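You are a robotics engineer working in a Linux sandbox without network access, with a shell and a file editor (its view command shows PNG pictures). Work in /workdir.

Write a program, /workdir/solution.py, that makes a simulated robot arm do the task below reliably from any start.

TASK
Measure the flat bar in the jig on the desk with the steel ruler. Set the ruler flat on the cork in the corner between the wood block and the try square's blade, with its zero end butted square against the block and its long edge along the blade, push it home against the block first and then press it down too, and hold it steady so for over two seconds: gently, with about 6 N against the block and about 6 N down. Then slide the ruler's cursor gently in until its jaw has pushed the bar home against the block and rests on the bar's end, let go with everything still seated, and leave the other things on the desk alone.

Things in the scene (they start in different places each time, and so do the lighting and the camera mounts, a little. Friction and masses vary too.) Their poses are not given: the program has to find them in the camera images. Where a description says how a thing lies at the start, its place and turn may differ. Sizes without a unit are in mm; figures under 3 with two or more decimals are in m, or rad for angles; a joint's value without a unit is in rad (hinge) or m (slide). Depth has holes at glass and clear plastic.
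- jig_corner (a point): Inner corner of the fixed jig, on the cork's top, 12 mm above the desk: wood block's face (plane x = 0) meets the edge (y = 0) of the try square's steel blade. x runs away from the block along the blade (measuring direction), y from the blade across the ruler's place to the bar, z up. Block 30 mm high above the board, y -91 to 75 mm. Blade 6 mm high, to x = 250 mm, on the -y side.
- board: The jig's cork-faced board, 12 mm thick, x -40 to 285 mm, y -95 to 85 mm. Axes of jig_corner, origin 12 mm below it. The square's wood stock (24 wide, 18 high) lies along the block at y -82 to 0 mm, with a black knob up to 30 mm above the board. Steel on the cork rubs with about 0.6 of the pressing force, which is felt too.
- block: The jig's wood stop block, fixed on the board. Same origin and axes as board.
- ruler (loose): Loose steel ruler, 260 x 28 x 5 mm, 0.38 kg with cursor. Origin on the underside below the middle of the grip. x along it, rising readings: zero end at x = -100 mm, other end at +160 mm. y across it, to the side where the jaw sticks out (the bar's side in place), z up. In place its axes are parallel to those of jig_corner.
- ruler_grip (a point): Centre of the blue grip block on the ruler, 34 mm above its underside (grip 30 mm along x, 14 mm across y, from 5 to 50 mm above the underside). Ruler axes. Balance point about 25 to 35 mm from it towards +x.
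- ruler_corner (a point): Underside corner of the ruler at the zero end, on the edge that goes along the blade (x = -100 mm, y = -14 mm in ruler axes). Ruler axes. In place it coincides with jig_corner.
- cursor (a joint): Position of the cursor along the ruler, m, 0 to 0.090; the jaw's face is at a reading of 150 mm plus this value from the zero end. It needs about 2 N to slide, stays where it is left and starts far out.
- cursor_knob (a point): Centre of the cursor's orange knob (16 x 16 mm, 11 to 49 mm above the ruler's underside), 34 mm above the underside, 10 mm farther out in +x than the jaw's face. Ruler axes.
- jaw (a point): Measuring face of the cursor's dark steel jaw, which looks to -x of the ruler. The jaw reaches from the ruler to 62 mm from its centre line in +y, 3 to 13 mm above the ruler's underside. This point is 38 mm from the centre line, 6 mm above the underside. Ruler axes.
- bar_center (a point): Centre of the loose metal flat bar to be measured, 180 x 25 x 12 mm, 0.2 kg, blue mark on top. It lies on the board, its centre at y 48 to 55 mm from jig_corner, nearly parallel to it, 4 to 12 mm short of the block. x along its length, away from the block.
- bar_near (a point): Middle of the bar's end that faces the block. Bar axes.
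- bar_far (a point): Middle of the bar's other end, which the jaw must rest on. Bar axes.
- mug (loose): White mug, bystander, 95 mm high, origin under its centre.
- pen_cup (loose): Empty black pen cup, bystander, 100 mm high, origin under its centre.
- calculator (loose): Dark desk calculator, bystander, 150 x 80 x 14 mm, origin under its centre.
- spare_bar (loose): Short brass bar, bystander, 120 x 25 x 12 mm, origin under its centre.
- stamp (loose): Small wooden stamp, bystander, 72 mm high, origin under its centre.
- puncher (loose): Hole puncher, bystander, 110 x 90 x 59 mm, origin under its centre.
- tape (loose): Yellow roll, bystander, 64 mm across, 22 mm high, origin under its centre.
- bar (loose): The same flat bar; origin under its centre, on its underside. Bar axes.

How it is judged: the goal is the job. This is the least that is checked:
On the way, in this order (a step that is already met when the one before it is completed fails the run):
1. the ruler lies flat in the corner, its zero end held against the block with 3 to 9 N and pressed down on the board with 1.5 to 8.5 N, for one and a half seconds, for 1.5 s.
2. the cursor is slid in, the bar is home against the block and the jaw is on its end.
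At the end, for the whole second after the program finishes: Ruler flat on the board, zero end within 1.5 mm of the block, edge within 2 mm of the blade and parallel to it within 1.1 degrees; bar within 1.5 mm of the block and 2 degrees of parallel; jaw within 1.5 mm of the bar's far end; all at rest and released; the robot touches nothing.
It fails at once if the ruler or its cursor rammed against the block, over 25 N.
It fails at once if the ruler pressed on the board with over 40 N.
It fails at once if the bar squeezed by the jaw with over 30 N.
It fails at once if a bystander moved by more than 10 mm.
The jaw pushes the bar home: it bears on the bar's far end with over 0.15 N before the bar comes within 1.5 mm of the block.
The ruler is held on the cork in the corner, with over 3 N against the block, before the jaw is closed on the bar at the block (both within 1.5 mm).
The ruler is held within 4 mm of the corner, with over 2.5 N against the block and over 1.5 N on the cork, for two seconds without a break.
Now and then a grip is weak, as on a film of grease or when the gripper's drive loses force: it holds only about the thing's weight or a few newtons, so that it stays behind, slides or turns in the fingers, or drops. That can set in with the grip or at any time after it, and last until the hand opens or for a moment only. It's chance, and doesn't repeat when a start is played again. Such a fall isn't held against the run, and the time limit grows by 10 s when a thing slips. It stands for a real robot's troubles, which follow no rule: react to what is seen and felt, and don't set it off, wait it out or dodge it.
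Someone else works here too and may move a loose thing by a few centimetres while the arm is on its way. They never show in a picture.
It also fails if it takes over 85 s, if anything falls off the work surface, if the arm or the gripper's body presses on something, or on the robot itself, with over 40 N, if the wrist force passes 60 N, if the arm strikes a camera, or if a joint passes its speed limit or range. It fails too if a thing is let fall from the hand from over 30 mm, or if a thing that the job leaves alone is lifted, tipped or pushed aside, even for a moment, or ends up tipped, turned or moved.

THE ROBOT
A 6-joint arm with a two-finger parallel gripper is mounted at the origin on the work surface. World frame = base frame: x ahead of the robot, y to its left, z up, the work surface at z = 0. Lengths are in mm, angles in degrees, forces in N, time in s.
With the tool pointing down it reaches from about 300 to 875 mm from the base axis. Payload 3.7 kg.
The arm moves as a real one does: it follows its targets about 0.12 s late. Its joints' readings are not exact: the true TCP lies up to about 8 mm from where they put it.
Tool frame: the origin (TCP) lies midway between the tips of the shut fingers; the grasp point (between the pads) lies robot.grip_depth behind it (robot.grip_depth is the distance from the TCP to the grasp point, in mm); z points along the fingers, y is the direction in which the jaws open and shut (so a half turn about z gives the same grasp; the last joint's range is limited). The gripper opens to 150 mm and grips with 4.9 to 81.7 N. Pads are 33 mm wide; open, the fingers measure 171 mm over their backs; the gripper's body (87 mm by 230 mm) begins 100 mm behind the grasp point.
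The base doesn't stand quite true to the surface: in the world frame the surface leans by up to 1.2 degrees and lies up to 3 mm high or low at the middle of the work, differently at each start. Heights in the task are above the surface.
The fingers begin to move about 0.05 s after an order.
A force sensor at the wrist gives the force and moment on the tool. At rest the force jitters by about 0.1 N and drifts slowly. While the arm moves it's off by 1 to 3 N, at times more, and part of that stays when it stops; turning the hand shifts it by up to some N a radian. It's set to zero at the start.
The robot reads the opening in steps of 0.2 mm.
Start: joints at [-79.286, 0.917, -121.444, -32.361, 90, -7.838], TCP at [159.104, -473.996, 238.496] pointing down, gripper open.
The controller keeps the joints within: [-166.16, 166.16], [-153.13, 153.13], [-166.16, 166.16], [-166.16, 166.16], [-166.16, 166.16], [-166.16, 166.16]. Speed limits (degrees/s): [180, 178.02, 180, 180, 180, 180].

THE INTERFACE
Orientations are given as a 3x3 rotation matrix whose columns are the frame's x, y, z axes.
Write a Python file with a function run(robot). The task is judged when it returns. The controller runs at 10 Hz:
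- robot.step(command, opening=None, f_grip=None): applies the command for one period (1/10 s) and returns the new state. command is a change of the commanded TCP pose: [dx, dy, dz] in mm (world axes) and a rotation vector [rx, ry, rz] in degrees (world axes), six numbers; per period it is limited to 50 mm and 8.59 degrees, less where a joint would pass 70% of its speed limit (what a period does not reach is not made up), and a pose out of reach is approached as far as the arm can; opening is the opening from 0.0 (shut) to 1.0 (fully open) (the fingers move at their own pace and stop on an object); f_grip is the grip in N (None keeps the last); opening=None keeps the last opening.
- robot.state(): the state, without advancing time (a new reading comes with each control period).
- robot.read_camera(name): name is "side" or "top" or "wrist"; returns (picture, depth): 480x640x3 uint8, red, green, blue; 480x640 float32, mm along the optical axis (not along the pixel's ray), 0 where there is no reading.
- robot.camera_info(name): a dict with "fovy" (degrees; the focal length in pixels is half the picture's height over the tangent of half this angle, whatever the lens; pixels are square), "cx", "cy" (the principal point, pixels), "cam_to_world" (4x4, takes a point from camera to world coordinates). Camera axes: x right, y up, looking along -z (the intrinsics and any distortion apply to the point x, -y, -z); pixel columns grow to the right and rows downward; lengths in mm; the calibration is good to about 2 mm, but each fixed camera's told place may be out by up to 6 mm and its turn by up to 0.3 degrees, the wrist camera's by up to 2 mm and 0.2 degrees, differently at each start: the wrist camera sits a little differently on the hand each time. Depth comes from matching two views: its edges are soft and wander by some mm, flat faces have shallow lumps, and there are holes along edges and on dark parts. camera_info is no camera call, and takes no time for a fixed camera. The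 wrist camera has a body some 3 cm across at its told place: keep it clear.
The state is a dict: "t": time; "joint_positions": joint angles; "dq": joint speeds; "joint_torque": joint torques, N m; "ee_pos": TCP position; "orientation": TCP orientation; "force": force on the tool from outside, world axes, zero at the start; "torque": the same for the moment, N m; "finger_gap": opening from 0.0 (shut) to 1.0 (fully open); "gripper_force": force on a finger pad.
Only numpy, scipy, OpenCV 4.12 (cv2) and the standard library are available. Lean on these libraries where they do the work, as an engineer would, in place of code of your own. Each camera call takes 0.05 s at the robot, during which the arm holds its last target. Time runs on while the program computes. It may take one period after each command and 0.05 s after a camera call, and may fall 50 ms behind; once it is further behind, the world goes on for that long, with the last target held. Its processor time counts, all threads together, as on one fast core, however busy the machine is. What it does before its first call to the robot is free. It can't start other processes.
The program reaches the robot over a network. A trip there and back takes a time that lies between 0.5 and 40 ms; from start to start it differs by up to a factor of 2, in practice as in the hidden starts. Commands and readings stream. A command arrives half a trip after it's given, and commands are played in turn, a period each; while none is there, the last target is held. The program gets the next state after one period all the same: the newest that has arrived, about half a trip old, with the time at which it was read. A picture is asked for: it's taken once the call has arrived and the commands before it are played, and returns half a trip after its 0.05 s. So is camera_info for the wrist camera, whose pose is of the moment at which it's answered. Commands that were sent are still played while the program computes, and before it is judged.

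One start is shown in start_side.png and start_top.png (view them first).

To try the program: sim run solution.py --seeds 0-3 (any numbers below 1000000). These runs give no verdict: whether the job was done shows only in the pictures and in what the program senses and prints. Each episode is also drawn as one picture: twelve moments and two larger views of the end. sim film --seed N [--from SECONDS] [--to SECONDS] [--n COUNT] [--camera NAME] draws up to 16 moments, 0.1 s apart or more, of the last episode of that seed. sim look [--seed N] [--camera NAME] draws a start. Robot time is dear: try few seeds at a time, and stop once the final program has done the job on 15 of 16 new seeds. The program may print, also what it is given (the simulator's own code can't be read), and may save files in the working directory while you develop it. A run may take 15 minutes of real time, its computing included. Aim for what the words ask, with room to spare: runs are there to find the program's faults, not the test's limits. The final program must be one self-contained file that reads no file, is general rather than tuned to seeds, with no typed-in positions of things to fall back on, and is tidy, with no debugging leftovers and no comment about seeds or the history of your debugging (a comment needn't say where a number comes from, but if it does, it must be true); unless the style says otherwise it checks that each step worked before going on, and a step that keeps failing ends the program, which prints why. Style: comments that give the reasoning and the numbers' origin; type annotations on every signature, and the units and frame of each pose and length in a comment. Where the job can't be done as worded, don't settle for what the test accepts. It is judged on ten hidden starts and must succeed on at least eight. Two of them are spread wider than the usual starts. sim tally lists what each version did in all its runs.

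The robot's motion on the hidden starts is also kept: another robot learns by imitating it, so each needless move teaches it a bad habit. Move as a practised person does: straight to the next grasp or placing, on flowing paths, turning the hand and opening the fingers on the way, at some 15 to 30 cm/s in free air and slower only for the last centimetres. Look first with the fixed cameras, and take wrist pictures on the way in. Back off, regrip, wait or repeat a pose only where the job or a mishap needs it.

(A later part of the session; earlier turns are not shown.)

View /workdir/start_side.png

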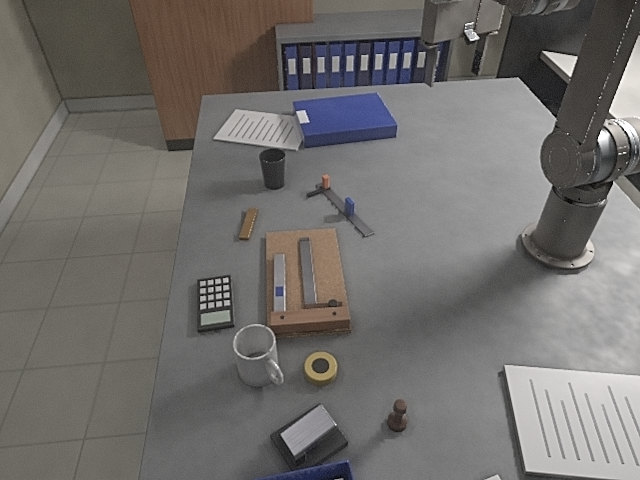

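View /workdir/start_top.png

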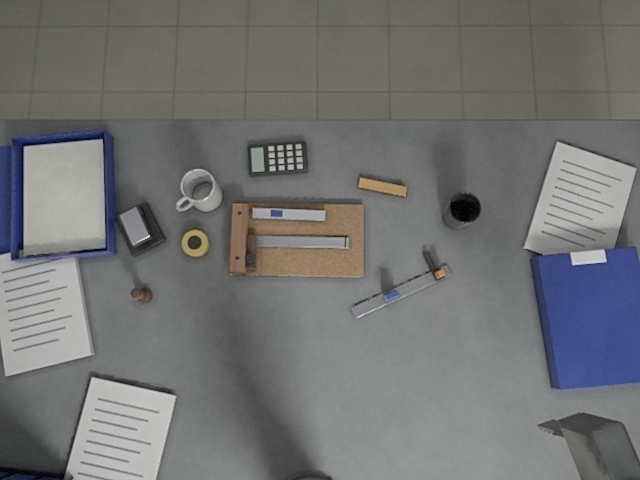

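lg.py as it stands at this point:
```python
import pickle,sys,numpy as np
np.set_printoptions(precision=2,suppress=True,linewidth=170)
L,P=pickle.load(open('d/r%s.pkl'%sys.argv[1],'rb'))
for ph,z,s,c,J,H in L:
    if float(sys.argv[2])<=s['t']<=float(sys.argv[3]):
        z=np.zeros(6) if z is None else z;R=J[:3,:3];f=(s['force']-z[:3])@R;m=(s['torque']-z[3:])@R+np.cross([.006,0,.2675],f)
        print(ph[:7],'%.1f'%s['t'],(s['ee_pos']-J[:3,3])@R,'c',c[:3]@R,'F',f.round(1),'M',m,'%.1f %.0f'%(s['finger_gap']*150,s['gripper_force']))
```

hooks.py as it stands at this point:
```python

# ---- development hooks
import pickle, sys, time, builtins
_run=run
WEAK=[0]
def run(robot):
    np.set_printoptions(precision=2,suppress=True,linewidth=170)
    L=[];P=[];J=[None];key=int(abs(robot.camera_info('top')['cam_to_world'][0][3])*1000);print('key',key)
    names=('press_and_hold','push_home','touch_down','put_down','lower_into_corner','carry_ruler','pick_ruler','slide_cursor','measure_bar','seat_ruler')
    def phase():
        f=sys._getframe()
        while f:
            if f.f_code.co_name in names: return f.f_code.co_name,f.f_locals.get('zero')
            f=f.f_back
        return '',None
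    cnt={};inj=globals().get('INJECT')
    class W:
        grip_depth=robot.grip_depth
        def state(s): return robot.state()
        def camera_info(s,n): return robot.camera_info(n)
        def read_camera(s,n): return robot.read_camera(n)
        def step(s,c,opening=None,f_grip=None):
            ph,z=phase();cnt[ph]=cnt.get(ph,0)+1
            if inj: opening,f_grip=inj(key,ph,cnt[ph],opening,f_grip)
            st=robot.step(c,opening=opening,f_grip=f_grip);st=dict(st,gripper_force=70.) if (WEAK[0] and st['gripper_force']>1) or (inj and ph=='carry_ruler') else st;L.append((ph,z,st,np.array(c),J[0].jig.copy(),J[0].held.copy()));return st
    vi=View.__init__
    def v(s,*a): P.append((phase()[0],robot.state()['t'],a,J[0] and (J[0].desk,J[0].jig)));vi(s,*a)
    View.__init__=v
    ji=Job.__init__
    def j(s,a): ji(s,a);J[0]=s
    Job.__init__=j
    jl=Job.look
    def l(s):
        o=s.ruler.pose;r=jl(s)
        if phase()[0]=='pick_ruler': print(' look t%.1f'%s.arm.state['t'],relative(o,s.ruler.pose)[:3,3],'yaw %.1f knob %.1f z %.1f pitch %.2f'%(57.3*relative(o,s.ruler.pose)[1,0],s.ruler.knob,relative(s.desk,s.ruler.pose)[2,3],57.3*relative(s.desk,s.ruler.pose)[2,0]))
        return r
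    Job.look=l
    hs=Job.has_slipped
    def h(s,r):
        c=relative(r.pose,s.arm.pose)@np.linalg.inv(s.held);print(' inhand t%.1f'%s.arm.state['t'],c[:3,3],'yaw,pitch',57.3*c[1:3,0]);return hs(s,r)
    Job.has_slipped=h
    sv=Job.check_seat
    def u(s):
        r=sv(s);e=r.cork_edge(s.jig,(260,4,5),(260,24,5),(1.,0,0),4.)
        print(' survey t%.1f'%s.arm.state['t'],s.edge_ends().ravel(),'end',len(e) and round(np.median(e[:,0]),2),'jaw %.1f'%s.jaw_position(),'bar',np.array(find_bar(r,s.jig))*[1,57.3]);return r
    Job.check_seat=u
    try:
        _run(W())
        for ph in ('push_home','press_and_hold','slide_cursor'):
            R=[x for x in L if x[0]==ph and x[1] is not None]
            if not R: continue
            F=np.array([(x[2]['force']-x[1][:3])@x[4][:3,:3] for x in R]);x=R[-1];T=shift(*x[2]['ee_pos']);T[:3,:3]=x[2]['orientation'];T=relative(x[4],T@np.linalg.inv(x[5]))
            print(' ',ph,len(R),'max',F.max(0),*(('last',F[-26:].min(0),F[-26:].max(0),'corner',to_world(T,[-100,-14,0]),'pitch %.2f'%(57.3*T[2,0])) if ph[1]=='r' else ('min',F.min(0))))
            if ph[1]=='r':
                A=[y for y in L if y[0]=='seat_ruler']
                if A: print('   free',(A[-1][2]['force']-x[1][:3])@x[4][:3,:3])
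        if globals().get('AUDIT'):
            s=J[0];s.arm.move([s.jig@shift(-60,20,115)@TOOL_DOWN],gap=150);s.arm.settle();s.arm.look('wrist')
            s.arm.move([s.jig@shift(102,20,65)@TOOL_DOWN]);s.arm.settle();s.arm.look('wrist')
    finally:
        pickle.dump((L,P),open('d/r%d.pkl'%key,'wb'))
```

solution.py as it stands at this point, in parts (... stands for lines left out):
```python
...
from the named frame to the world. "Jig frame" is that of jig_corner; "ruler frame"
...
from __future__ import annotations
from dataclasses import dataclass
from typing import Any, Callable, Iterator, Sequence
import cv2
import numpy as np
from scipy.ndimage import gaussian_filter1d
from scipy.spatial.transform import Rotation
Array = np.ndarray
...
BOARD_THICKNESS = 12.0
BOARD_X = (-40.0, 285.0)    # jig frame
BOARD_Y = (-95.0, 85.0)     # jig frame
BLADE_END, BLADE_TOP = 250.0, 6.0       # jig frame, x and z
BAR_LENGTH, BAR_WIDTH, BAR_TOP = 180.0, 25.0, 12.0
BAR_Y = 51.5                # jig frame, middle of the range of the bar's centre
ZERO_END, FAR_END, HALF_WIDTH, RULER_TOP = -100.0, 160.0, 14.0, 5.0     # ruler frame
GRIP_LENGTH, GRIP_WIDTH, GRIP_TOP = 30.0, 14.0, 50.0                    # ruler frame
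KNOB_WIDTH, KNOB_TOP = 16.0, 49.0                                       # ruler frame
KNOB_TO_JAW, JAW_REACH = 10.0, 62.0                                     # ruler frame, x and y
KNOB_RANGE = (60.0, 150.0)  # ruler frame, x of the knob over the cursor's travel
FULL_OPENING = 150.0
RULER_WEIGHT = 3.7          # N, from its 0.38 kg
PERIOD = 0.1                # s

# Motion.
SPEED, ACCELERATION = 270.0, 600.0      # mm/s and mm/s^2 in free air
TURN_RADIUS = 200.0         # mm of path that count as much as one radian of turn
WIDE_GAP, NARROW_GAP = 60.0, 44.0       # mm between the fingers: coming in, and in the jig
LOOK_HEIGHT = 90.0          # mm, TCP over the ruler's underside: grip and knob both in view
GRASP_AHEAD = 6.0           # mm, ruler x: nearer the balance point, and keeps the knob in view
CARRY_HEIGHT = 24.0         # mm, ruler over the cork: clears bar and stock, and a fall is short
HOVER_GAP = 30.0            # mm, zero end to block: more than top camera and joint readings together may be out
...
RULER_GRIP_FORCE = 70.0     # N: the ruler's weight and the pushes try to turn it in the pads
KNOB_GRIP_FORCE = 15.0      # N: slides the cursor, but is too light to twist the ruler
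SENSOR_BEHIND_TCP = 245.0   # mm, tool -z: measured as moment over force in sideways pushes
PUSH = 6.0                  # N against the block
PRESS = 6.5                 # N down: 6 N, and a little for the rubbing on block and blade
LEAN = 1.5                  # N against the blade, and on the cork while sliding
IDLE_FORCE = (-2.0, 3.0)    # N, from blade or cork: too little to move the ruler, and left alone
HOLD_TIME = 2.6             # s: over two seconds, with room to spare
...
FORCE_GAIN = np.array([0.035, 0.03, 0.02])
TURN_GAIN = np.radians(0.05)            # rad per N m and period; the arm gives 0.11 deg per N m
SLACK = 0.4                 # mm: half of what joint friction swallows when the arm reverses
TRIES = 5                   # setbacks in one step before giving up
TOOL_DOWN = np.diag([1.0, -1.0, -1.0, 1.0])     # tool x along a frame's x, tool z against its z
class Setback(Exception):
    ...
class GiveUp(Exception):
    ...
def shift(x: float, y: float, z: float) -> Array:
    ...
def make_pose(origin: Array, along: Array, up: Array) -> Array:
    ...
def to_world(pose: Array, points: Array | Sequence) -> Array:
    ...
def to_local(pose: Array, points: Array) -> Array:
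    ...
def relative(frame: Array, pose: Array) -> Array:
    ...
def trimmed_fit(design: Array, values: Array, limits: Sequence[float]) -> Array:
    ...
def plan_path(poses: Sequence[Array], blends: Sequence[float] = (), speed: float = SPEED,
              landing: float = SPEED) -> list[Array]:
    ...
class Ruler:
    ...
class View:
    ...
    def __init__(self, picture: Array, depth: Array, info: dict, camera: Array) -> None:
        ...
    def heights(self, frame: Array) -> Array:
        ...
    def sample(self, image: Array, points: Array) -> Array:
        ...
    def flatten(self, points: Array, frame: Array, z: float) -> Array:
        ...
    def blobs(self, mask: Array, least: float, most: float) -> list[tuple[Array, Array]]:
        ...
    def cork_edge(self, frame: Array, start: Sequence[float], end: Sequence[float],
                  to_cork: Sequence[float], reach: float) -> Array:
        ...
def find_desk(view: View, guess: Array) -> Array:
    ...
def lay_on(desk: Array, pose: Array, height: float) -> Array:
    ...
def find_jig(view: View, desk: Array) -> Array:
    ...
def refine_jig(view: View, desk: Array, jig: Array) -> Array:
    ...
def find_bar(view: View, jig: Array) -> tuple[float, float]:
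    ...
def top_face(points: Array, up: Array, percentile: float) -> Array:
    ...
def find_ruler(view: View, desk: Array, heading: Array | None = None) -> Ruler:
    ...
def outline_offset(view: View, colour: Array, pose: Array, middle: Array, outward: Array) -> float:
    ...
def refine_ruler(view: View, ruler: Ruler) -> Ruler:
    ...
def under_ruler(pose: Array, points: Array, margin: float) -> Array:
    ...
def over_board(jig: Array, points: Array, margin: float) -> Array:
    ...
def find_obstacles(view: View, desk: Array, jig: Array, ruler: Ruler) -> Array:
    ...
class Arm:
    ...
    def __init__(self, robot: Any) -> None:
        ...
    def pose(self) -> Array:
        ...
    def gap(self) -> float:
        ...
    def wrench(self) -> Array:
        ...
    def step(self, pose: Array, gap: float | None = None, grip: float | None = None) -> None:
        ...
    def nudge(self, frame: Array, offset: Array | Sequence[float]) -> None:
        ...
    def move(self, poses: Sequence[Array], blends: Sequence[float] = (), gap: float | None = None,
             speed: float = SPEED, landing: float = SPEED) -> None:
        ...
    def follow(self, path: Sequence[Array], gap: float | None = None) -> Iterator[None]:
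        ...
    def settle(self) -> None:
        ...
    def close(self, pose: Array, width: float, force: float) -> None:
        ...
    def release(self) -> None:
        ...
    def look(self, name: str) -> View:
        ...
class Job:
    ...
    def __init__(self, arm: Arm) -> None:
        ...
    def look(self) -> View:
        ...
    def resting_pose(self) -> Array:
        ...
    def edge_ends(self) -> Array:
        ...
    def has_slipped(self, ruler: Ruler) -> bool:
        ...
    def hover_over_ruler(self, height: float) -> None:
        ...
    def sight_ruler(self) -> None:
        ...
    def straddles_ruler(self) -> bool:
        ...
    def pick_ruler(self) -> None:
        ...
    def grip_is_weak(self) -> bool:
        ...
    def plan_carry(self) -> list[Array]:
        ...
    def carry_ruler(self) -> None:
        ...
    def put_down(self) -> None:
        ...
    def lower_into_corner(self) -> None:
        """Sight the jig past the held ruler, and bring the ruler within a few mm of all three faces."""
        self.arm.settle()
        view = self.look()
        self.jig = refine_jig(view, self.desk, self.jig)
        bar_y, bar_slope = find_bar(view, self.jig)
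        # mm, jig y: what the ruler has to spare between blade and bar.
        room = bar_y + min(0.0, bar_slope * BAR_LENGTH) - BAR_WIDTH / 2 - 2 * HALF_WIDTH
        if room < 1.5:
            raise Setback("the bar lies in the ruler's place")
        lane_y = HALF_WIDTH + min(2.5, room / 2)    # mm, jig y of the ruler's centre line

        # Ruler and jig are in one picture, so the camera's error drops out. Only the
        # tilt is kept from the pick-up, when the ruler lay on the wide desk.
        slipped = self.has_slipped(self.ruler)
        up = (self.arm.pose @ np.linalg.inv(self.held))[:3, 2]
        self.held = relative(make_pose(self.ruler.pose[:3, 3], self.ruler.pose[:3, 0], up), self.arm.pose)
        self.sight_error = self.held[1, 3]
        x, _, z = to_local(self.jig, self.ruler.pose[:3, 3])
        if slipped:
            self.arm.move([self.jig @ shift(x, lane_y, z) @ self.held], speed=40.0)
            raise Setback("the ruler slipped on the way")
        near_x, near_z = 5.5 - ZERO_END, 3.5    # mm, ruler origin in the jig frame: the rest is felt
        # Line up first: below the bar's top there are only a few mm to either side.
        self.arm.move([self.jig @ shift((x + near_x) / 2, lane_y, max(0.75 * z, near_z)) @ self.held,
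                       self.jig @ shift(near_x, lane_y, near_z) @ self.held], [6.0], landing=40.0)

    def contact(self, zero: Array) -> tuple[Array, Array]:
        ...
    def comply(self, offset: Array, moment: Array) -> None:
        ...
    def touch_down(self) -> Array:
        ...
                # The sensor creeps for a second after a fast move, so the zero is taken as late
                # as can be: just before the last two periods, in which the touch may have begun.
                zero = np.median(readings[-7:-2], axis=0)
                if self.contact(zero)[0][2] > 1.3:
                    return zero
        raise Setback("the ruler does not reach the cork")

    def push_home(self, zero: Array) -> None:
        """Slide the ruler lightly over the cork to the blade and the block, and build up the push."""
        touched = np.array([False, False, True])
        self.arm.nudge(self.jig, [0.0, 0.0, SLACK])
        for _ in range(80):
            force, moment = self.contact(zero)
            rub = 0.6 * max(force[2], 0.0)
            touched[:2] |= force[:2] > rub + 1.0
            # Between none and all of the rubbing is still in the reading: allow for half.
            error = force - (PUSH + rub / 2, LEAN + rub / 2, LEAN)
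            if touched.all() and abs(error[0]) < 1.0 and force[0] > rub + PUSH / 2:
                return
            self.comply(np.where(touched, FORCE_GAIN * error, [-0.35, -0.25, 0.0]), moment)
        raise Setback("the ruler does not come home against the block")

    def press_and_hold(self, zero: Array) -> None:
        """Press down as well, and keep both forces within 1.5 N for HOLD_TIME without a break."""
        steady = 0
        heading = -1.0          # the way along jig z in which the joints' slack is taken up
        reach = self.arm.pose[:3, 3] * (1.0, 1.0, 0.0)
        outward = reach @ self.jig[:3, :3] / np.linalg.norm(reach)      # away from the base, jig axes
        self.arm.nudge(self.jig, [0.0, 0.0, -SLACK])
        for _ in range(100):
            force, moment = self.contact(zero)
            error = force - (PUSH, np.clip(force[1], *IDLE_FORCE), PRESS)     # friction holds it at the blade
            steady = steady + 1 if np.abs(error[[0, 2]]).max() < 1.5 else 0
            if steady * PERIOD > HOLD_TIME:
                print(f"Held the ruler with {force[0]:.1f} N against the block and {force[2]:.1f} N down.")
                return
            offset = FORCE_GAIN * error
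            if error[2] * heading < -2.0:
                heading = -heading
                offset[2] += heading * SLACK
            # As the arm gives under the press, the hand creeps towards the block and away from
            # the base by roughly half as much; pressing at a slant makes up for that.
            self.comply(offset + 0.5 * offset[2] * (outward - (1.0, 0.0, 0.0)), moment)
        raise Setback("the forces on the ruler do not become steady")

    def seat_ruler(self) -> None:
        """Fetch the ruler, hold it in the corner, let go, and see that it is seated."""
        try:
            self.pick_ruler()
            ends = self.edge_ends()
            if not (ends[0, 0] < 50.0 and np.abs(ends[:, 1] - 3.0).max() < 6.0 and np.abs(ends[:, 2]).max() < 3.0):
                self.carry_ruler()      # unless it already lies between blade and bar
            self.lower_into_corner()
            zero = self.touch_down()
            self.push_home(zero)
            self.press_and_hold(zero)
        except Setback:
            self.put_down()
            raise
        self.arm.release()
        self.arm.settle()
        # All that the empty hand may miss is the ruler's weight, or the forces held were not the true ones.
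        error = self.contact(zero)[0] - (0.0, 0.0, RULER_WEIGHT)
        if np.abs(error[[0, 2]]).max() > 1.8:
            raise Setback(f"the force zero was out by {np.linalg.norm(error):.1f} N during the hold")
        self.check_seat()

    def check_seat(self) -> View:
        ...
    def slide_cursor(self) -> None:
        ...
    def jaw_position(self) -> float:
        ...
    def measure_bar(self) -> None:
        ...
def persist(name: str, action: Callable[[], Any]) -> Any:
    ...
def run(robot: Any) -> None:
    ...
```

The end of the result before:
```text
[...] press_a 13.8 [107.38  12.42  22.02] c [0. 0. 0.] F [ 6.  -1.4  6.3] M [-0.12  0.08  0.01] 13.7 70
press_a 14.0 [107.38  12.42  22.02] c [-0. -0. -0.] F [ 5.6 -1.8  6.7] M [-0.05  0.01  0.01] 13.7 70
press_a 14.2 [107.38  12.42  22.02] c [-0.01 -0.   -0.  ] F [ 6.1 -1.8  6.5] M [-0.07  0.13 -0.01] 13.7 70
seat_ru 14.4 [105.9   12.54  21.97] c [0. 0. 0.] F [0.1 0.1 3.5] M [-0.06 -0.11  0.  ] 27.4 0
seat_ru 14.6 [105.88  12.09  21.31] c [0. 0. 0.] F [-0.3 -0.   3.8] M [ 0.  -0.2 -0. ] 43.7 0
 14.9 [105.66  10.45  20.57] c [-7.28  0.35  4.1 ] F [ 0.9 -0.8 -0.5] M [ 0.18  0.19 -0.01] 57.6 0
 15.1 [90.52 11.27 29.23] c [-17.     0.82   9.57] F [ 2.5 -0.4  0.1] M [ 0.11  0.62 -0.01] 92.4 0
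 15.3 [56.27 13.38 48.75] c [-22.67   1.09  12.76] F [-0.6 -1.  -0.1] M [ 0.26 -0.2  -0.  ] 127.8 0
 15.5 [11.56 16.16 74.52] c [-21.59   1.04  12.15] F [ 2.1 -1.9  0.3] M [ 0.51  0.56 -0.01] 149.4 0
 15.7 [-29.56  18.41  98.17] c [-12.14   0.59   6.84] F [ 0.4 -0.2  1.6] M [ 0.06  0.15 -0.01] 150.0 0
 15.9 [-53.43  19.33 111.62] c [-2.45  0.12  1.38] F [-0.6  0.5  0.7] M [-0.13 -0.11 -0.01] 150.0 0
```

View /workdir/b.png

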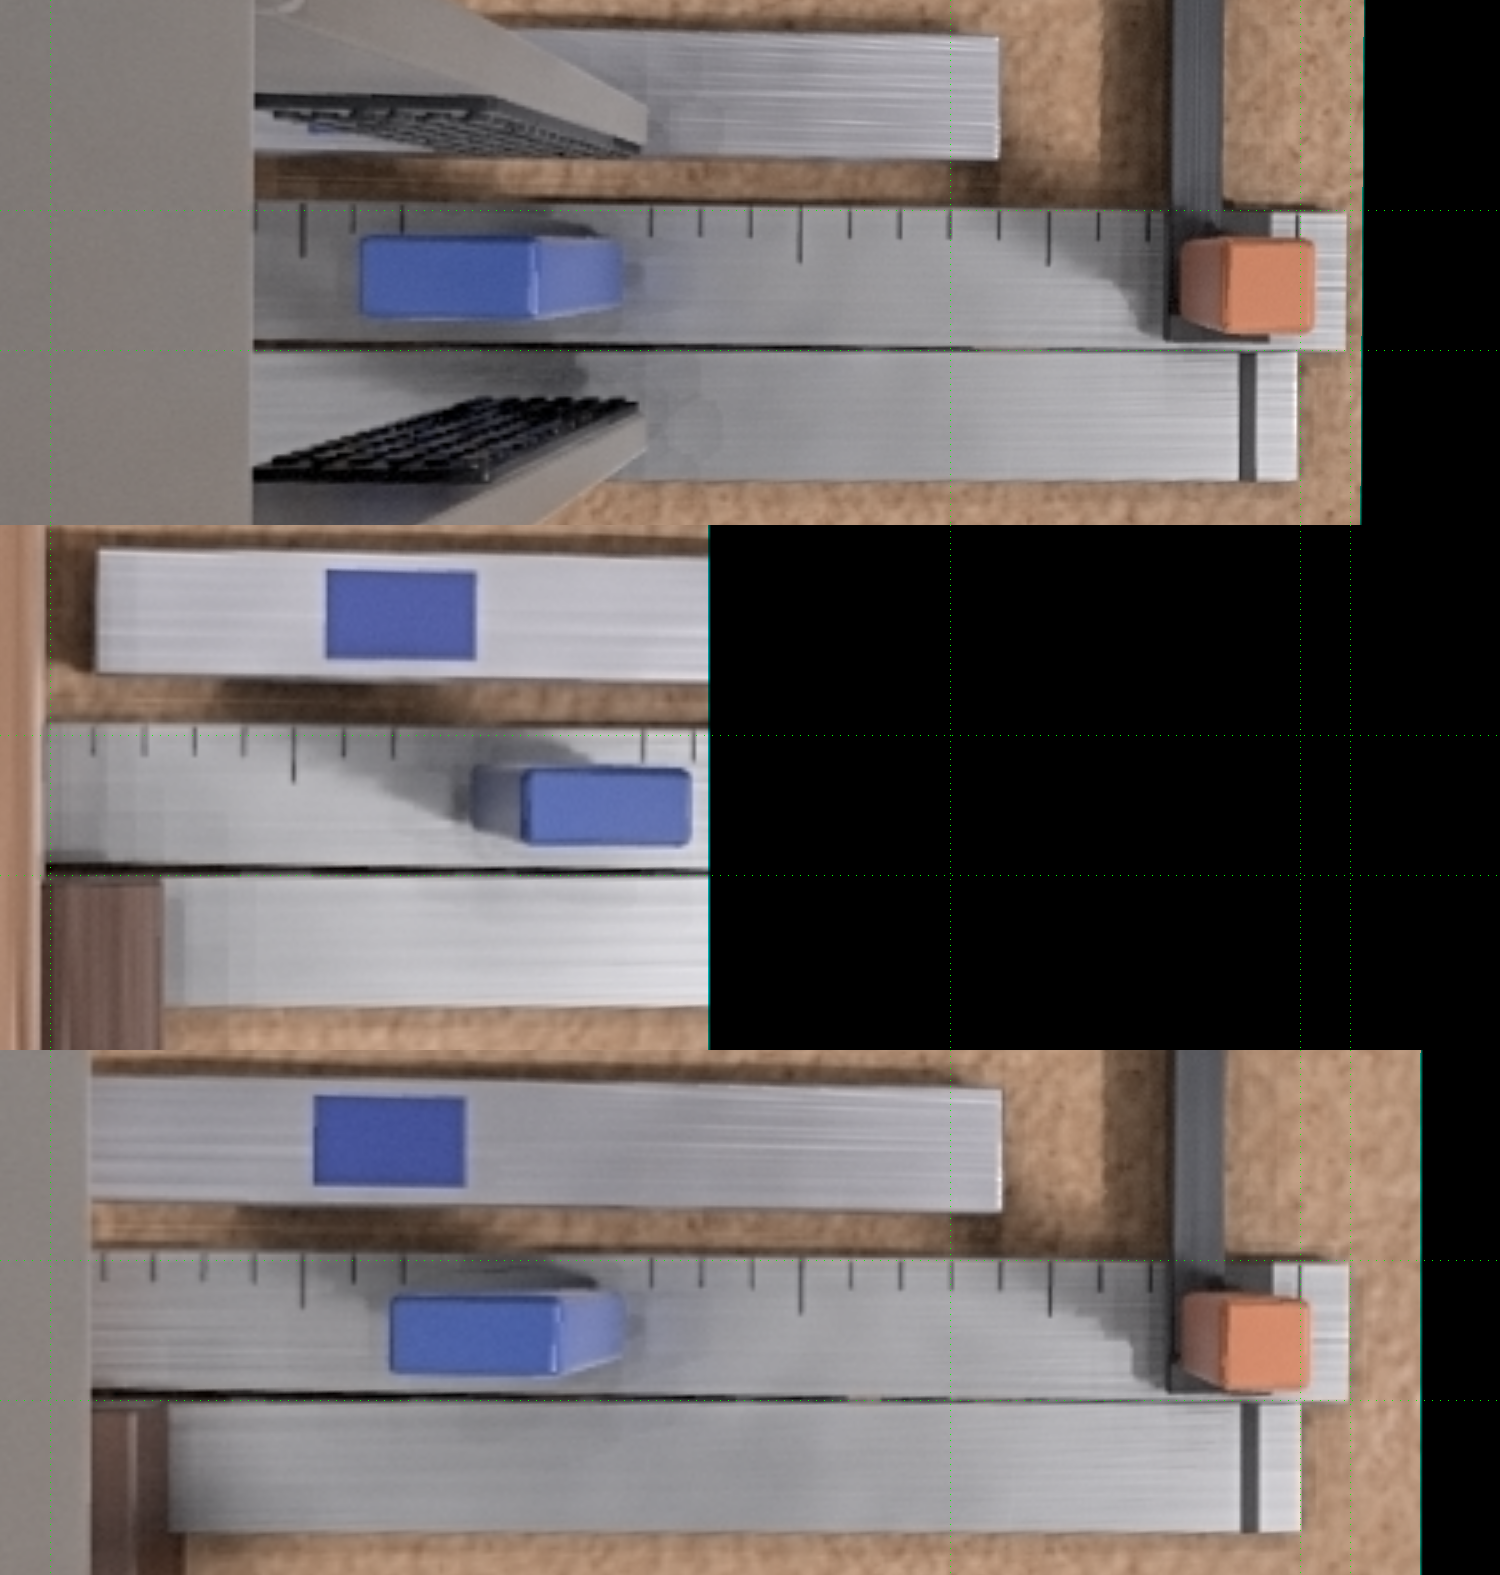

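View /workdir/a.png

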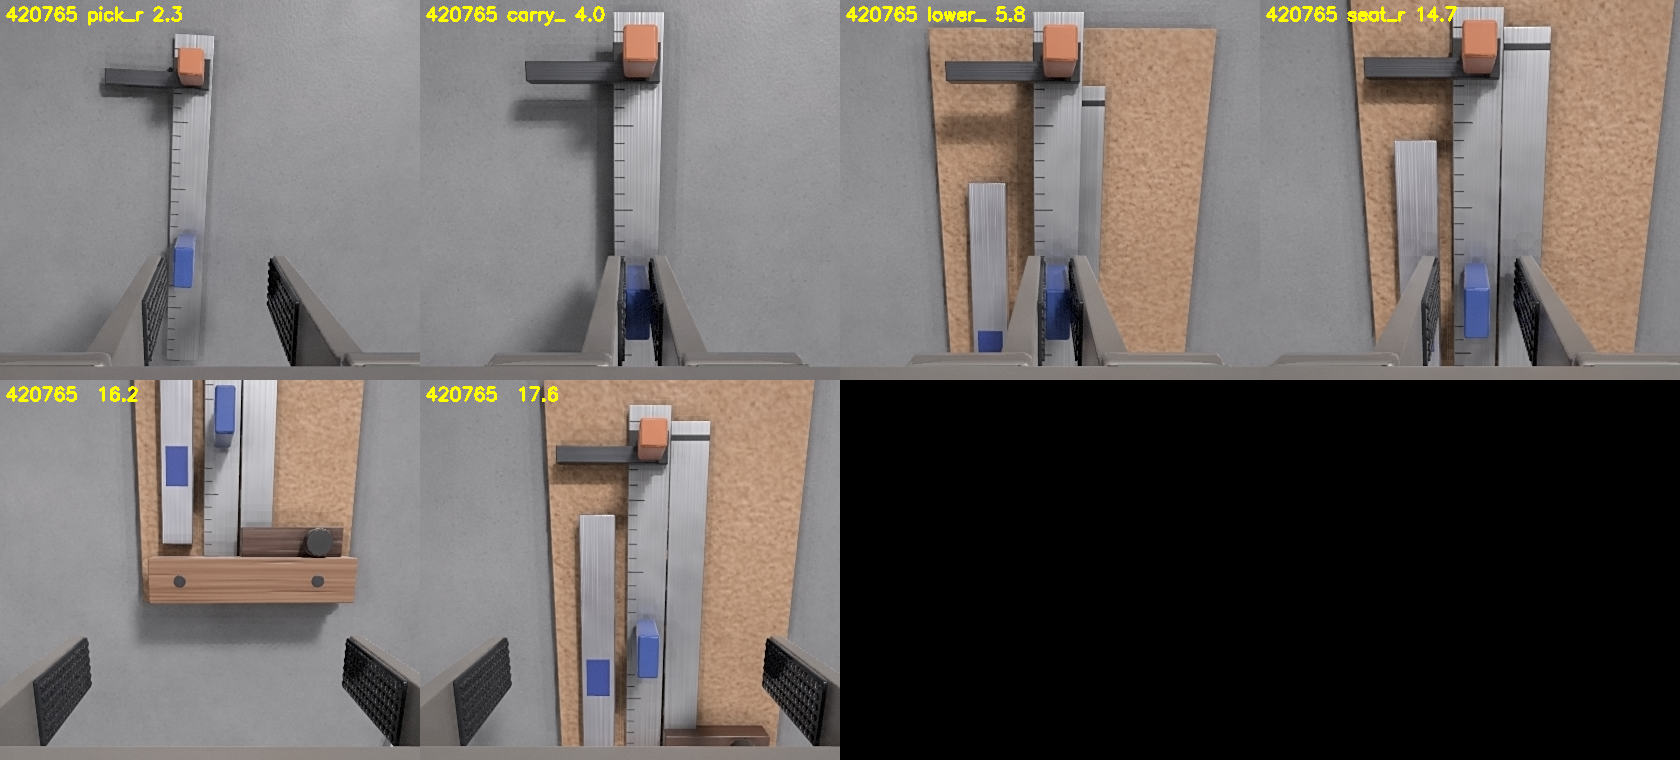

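```bash
cd /workdir; cat p1.py - > p2.py <<'E'
between("        # Ruler and jig are in one picture","        self.sight_error = self.held",'''        # Ruler and jig are in one picture, so the camera's error drops out of the position. That is taken
        # at the knob, as the grip is in shadow. The pads set the turn, and the tilt is kept from the pick-up.
        slipped = self.has_slipped(self.ruler)
        up = (self.arm.pose @ np.linalg.inv(self.held))[:3, 2]
        seen = make_pose(self.ruler.pose[:3, 3], np.cross(up, self.arm.pose[:3, 1]), up)
        aside = to_local(seen, to_world(self.ruler.pose, [self.ruler.knob, 0.0, 0.0]))[1]
        self.held = relative(seen @ shift(0.0, aside, 0.0), self.arm.pose)
''')
rep("near_x, near_z = 5.5 -","near_x, near_z = 4.5 -")
between("    def push_home","    def press_and_hold",'''    def square_to_blade(self, zero: Array) -> None:
        """Slide the ruler lightly to the blade, and swing it about the end that touches until both do.

        This comes first, because friction on the block would keep the zero end off the blade.
        """
        touched = False
        pivot = 0.0             # mm, ruler x of the end that touched first
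        self.arm.nudge(self.jig, [0.0, 0.0, SLACK])
        for _ in range(70):
            force, moment = self.contact(zero)
            rub = CORK_FRICTION * max(force[2], 0.0)
            bears = force[1] > rub + 1.2
            touched |= bears
            offset = FORCE_GAIN * (force - (force[0], 2 * LEAN + rub, LEAN))
            offset[1] = offset[1] if touched else -0.3
            swing = 0.0         # rad about z
            if bears:
                lever = 1000.0 * moment[2] / force[1]   # mm, ruler x at which the blade pushes
                if abs(lever) < 45.0 or lever * pivot < 0.0:
                    return
                pivot = ZERO_END + (BLADE_END if lever > 0.0 else 0.0)
                swing = np.sign(pivot) * 0.2 / BLADE_END    # the free end closes in by 0.2 mm a period
                offset[1] -= pivot * swing
            self.comply(offset, np.array([0.0, moment[1], swing / TURN_GAIN]))
        raise Setback("the ruler does not come to lie along the blade")

    def push_home(self, zero: Array) -> None:
        """Slide the ruler along the blade to the block, and build up the push."""
        touched = False
        for _ in range(60):
            force, moment = self.contact(zero)
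            rub = CORK_FRICTION * max(force[2], 0.0)
            touched |= force[0] > rub + 1.5
            # Between none and all of the rubbing is still in the reading: allow for half.
            error = force - (PUSH + rub / 2, LEAN + rub / 2, LEAN)
            if abs(error[0]) < 1.0 and force[0] > rub + PUSH / 2:
                return
            offset = FORCE_GAIN * error
            offset[0] = offset[0] if touched else -0.4
            self.comply(offset, moment)
        raise Setback("the ruler does not come home against the block")

''')
rep("            self.push_home(zero)\n","            self.square_to_blade(zero)\n            self.push_home(zero)\n")
rep("RULER_WEIGHT = 3.7 ","CORK_FRICTION = 0.6\nRULER_WEIGHT = 3.7 ")
open('solution.py','w').write(s)
s=open('hooks.py').read()
rep("names=('press","names=('square_to_blade','press");rep("for ph in ('push_home'","for ph in ('square_to_blade','push_home'")
open('hooks.py','w').write(s)
E
python3 p2.py; cat solution.py hooks.py > dev.py; (sim run dev.py --seeds 207; sim run dev.py --seeds 4
for a in 0.012 -0.012; do sed "s/relative(seen @ shift(0.0, aside, 0.0), self.arm.pose)/relative(seen @ shift(0.0, aside, 0.0) @ make_pose(np.zeros(3),np.array([1,$a,0]),np.array([0,0,1.])), self.arm.pose)/" dev.py > dev2.py; echo "== forced yaw error $a"; sim run dev2.py --seeds 9; done) | grep -v drawn;  python3 lg.py 394901 8.5 13
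```

```text
seed 207: ran (23.82 s)
  peaks (forces smoothed over 0.04 s; joint_speed as a share of its limit): {'wrist_N': 12.76, 'joint_speed': 0.22}; upsets: ['ruler was moved 16 mm at 0.9 s']
  printed:
    key 420765
     look t2.2 [ 5.73 25.83  5.97] yaw -2.9 knob 130.8 z -0.1 pitch -0.13
     inhand t3.9 [-0.26 -1.11  0.27] yaw,pitch [-0.37  0.2 ]
     inhand t5.8 [-0.22 -1.29  0.27] yaw,pitch [-0.38  0.23]
    Held the ruler with 6.3 N against the block and 7.2 N down.
     survey t16.2 [  1.61  -0.57   0.03 261.61  -0.29   0.03] end 259.94 jaw 223.7 bar [51.66 -0.64]
     survey t22.4 [  1.5   -0.62  -0.09 261.5   -0.65  -0.09] end 259.84 jaw 180.2 bar [49.69 -0.08]
    Done: the jaw rests on the bar, 180 mm from the block.
      square_to_blade 18 max [0.09 3.58 8.69] min [-0.57 -2.96 -0.86]
      push_home 17 max [6.32 5.77 9.47] min [-0.43 -1.89 -1.09]
      press_and_hold 38 max [7.42 3.05 7.36] last [5.56 0.35 5.95] [6.76 1.59 7.36] corner [ 1.09 -1.15 -0.32] pitch 0.02
       free [-0.07  0.08  3.66]
      slide_cursor 36 max [ 7.83  3.85 10.77] min [-0.5  -4.41 -3.46]
1 run
seed 4: ran (23.5 s)
  peaks (forces smoothed over 0.04 s; joint_speed as a share of its limit): {'wrist_N': 9.09, 'joint_speed': 0.25}
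  printed:
    key 384048
     look t2.6 [8.37 1.51 9.96] yaw -0.2 knob 125.3 z -0.2 pitch -0.04
     inhand t4.2 [-0.53 -0.    0.37] yaw,pitch [-0.58  0.15]
     inhand t6.0 [-0.53 -1.23  0.38] yaw,pitch [0.03 0.11]
    Held the ruler with 5.6 N against the block and 6.9 N down.
     survey t15.7 [  2.1   -0.02  -0.11 262.09  -0.55  -0.11] end 259.89 jaw 217.1 bar [51.97 -1.07]
     survey t22.1 [  1.98  -0.18  -0.13 261.98  -0.89  -0.13] end 259.93 jaw 180.6 bar [51.01 -0.82]
    Done: the jaw rests on the bar, 181 mm from the block.
      square_to_blade 12 max [0.52 2.31 4.38] min [-0.7  -1.06 -0.18]
      push_home 10 max [5.51 4.34 1.5 ] min [ 0.34  0.2  -0.3 ]
      press_and_hold 46 max [8.24 0.74 9.63] last [ 4.93 -2.26  5.52] [ 5.66 -1.28  6.94] corner [ 1.65 -0.3  -0.32] pitch -0.10
       free [ 0.26 -0.17  3.75]
      slide_cursor 39 max [ 6.47  2.67 -0.09] min [-0.6  -0.65 -2.82]
1 run
== forced yaw error 0.012
seed 9: ran (25.02 s)
  peaks (forces smoothed over 0.04 s; joint_speed as a share of its limit): {'wrist_N': 14.63, 'joint_speed': 0.34}; upsets: ['ruler was moved 22 mm at 1.7 s']
  printed:
    key 394901
     look t2.6 [31.96 -6.71  7.7 ] yaw -0.4 knob 113.2 z -0.1 pitch -0.05
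     inhand t4.2 [-0.38 -0.75  0.23] yaw,pitch [-0.02  0.11]
     inhand t6.6 [-0.3  -0.73  0.36] yaw,pitch [-0.01  0.03]
    Held the ruler with 6.1 N against the block and 6.6 N down.
     survey t17.6 [  1.25  -0.24  -0.13 261.25   0.39  -0.13] end 259.64 jaw 204.3 bar [51.39  1.47]
     survey t23.6 [  1.4   -0.94  -0.21 261.4   -0.48  -0.21] end 259.87 jaw 180.6 bar [53.81  0.51]
    Done: the jaw rests on the bar, 181 mm from the block.
      square_to_blade 26 max [0.89 6.12 4.86] min [-0.97 -1.04 -0.82]
      push_home 13 max [7.24 6.5  5.64] min [-0.11 -0.59 -1.3 ]
      press_and_hold 42 max [ 8.99  0.91 14.76] last [5.86 0.28 6.18] [7.38 0.91 7.01] corner [ 0.94 -1.3   0.11] pitch -0.19
       free [0.26 0.29 4.1 ]
      slide_cursor 35 max [ 6.18  3.27 10.  ] min [-0.79 -4.75 -3.09]
1 run
== forced yaw error -0.012
seed 9: ran (25.02 s)
  peaks (forces smoothed over 0.04 s; joint_speed as a share of its limit): {'wrist_N': 10.52, 'joint_speed': 0.34}; upsets: ['ruler was moved 22 mm at 1.7 s']
  printed:
    key 394901
     look t2.6 [31.96 -6.71  7.7 ] yaw -0.4 knob 113.2 z -0.1 pitch -0.05
     inhand t4.2 [-0.38 -0.75  0.23] yaw,pitch [-0.02  0.11]
     inhand t6.6 [-0.3  -0.73  0.36] yaw,pitch [-0.01  0.03]
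    Held the ruler with 6.1 N against the block and 6.7 N down.
     survey t17.6 [  1.29  -0.6   -0.13 261.29   0.25  -0.13] end 259.62 jaw 204.3 bar [51.39  1.45]
     survey t23.6 [  1.43  -1.21  -0.21 261.43  -0.39  -0.21] end 259.9 jaw 180.8 bar [53.67  0.61]
    Done: the jaw rests on the bar, 181 mm from the block.
      square_to_blade 19 max [0.59 3.82 4.87] min [-0.55 -1.02 -0.6 ]
      push_home 14 max [6.57 4.33 4.67] min [-0.71 -0.88 -0.83]
      press_and_hold 48 max [8.19 0.   8.58] last [ 5.82 -0.87  5.72] [7.27 0.   6.86] corner [0.61 0.8  0.1 ] pitch -0.19
       free [0.28 0.24 4.08]
      slide_cursor 35 max [ 6.06  4.57 10.04] min [-0.81 -4.36 -3.41]
1 run
touch_d 8.5 [110.12  15.92  23.29] c [-0.  -0.  -0.2] F [ 0.5 -0.5  0.2] M [0.14 0.13 0.  ] 13.7 70
touch_d 8.6 [110.12  15.92  23.09] c [-0.  -0.  -0.2] F [-0.1 -0.2  0.1] M [ 0.04 -0.01  0.  ] 13.7 70
touch_d 8.7 [110.12  15.91  22.88] c [-0.  -0.  -0.2] F [-0.4 -0.3 -0. ] M [ 0.1  -0.1  -0.01] 13.7 70
touch_d 8.8 [110.11  15.91  22.68] c [-0.  -0.  -0.2] F [-0.   0.3 -0.1] M [-0.07 -0.01  0.  ] 13.7 70
touch_d 8.9 [110.12  15.92  22.49] c [-0.  -0.  -0.2] F [-0.3  0.2 -0.2] M [-0.03 -0.09 -0.  ] 13.7 70
touch_d 9.0 [110.11  15.92  22.29] c [-0.  -0.  -0.2] F [ 0.2  0.1 -0.3] M [-0.03  0.05  0.  ] 13.7 70
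touch_d 9.1 [110.13  16.07  22.25] c [-0.  -0.  -0.2] F [-0.2 -0.7  2.4] M [ 0.04 -0.05 -0.01] 13.7 70
square_ 9.2 [110.14  16.19  22.24] c [ 0.  -0.   0.4] F [-0.1 -1.   3.7] M [ 0.03 -0.03 -0.03] 13.7 70
square_ 9.3 [110.13  16.18  22.23] c [-0.   -0.3   0.05] F [-0.2 -1.   3.8] M [ 0.   -0.04 -0.02] 13.7 70
square_ 9.4 [110.14  16.15  22.22] c [-0.   -0.3   0.05] F [0.6 0.9 3.8] M [ 0.07  0.08 -0.01] 13.7 70
square_ 9.5 [110.13  16.04  22.22] c [ 0.   -0.3   0.05] F [0.4 1.7 4.7] M [0.02 0.02 0.01] 13.7 70
square_ 9.6 [110.07  15.52  22.21] c [ 0.   -0.3   0.06] F [0.1 1.2 4.9] M [ 0.15 -0.02  0.02] 13.7 70
square_ 9.7 [110.01  14.92  22.23] c [-0.   -0.3   0.07] F [0.1 1.7 4.6] M [-0.06 -0.03  0.01] 13.7 70
square_ 9.8 [109.95  14.41  22.23] c [-0.   -0.3   0.06] F [0.5 1.  3.9] M [0.09 0.07 0.03] 13.7 70
square_ 9.9 [109.91  13.97  22.24] c [ 0.   -0.3   0.05] F [0.3 1.  3.2] M [0.05 0.03 0.02] 13.7 70
square_ 10.0 [109.88  13.62  22.25] c [ 0.   -0.3   0.03] F [0.4 2.2 1. ] M [ 0.04 -0.02 -0.17] 13.7 70
square_ 10.1 [109.87  13.43  22.31] c [-0.   -0.13 -0.01] F [ 0.5  3.3 -0.4] M [ 0.01 -0.03 -0.32] 13.7 70
square_ 10.2 [109.85  13.37  22.42] c [-0.   -0.08 -0.04] F [ 0.3  3.8 -0.6] M [-0.06  0.   -0.35] 13.7 70
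square_ 10.3 [109.9   13.29  22.46] c [-0.   -0.06 -0.04] F [-0.3  3.3 -0.4] M [ 0.05 -0.02 -0.34] 13.7 70
square_ 10.4 [109.96  13.21  22.46] c [-0.   -0.07 -0.04] F [-0.5  3.5 -0.4] M [-0.02 -0.02 -0.33] 13.7 70
square_ 10.5 [109.98  13.14  22.45] c [-0.   -0.07 -0.04] F [-0.5  3.2 -0.2] M [ 0.01  0.01 -0.32] 13.7 70
square_ 10.6 [110.01  13.08  22.43] c [-0.   -0.08 -0.03] F [-0.3  3.1 -0.3] M [-0.03  0.07 -0.32] 13.7 70
square_ 10.7 [110.03  13.01  22.41] c [ 0.   -0.08 -0.04] F [-0.5  2.9 -0. ] M [-0.01  0.03 -0.3 ] 13.7 70
square_ 10.8 [110.07  12.95  22.4 ] c [ 0.   -0.09 -0.03] F [-0.5  3.1  0.1] M [-0.05  0.02 -0.26] 13.7 70
square_ 10.9 [110.09  12.94  22.41] c [-0.   -0.09 -0.03] F [-0.2  3.4 -0.3] M [-0.01  0.11 -0.2 ] 13.7 70
square_ 11.0 [110.1   12.92  22.43] c [ 0.   -0.07 -0.04] F [-0.6  3.7 -0.6] M [ 0.02  0.01 -0.14] 13.7 70
push_ho 11.1 [110.1   12.91  22.43] c [-0.4   0.07 -0.04] F [-0.7  3.9 -0.4] M [ 0.09 -0.03 -0.07] 13.7 70
push_ho 11.2 [110.11  12.9   22.44] c [-0.4   0.07 -0.04] F [-0.2  4.2 -0.8] M [-0.01  0.09  0.  ] 13.7 70
push_ho 11.3 [110.11  12.9   22.44] c [-0.4   0.08 -0.05] F [-0.3  3.9 -0.6] M [0.07 0.01 0.07] 13.7 70
push_ho 11.4 [109.88  12.9   22.45] c [-0.4   0.07 -0.04] F [1.  3.9 0.3] M [0.03 0.05 0.13] 13.7 70
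push_ho 11.5 [109.31  12.89  22.45] c [-0.4   0.07 -0.02] F [1.3 4.3 0.3] M [0.01 0.14 0.11] 13.7 70
push_ho 11.6 [108.7   12.9   22.47] c [-0.4   0.08 -0.02] F [ 1.1  4.  -0.3] M [0.15 0.06 0.06] 13.7 70
push_ho 11.7 [108.15  12.92  22.48] c [-0.4   0.08 -0.04] F [ 0.9  2.9 -0.2] M [0.03 0.09 0.03] 13.7 70
push_ho 11.8 [107.65  12.94  22.33] c [-0.4   0.04 -0.03] F [ 0.7  1.9 -0.1] M [0.07 0.08 0.  ] 13.7 70
push_ho 11.9 [107.26  13.04  22.24] c [-0.4   0.01 -0.03] F [ 1.5 -0.2  3.4] M [ 0.    0.13 -0.02] 13.7 70
push_ho 12.0 [106.92  13.17  22.24] c [-0.4  -0.08  0.04] F [ 2.  -0.6  3.9] M [ 0.09  0.21 -0.03] 13.7 70
push_ho 12.1 [106.81  13.23  22.24] c [-0.4  -0.1   0.05] F [ 4.4 -0.9  4.7] M [-0.    0.29  0.  ] 13.7 70
push_ho 12.2 [106.8   13.22  22.25] c [-0.1  -0.11  0.06] F [ 5.9 -0.4  3.7] M [0.07 0.3  0.04] 13.7 70
push_ho 12.3 [106.79  13.21  22.25] c [-0.04 -0.09  0.04] F [ 6.1 -0.3  4. ] M [0.03 0.27 0.05] 13.7 70
push_ho 12.4 [106.8   13.21  22.25] c [-0.03 -0.09  0.05] F [ 6.6 -0.2  3.8] M [0.02 0.4  0.06] 13.7 70
press_a 12.5 [106.8   13.22  22.25] c [-0.   0.  -0.4] F [ 6.4 -0.3  4. ] M [0.04 0.35 0.03] 13.7 70
press_a 12.6 [106.8   13.22  22.24] c [ 0.05 -0.02 -0.05] F [ 6.5 -1.2  6. ] M [0.08 0.38 0.04] 13.7 70
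press_a 12.7 [106.8   13.22  22.24] c [ 0.03 -0.   -0.01] F [ 6.5 -1.4  7.3] M [0.04 0.35 0.06] 13.7 70
press_a 12.8 [106.8   13.22  22.24] c [0.02 0.01 0.01] F [ 6.5 -1.6  7.2] M [0.09 0.35 0.07] 13.7 70
press_a 12.9 [106.79  13.23  22.24] c [0.02 0.01 0.01] F [ 6.8 -1.6  7.2] M [0.05 0.32 0.04] 13.7 70
```

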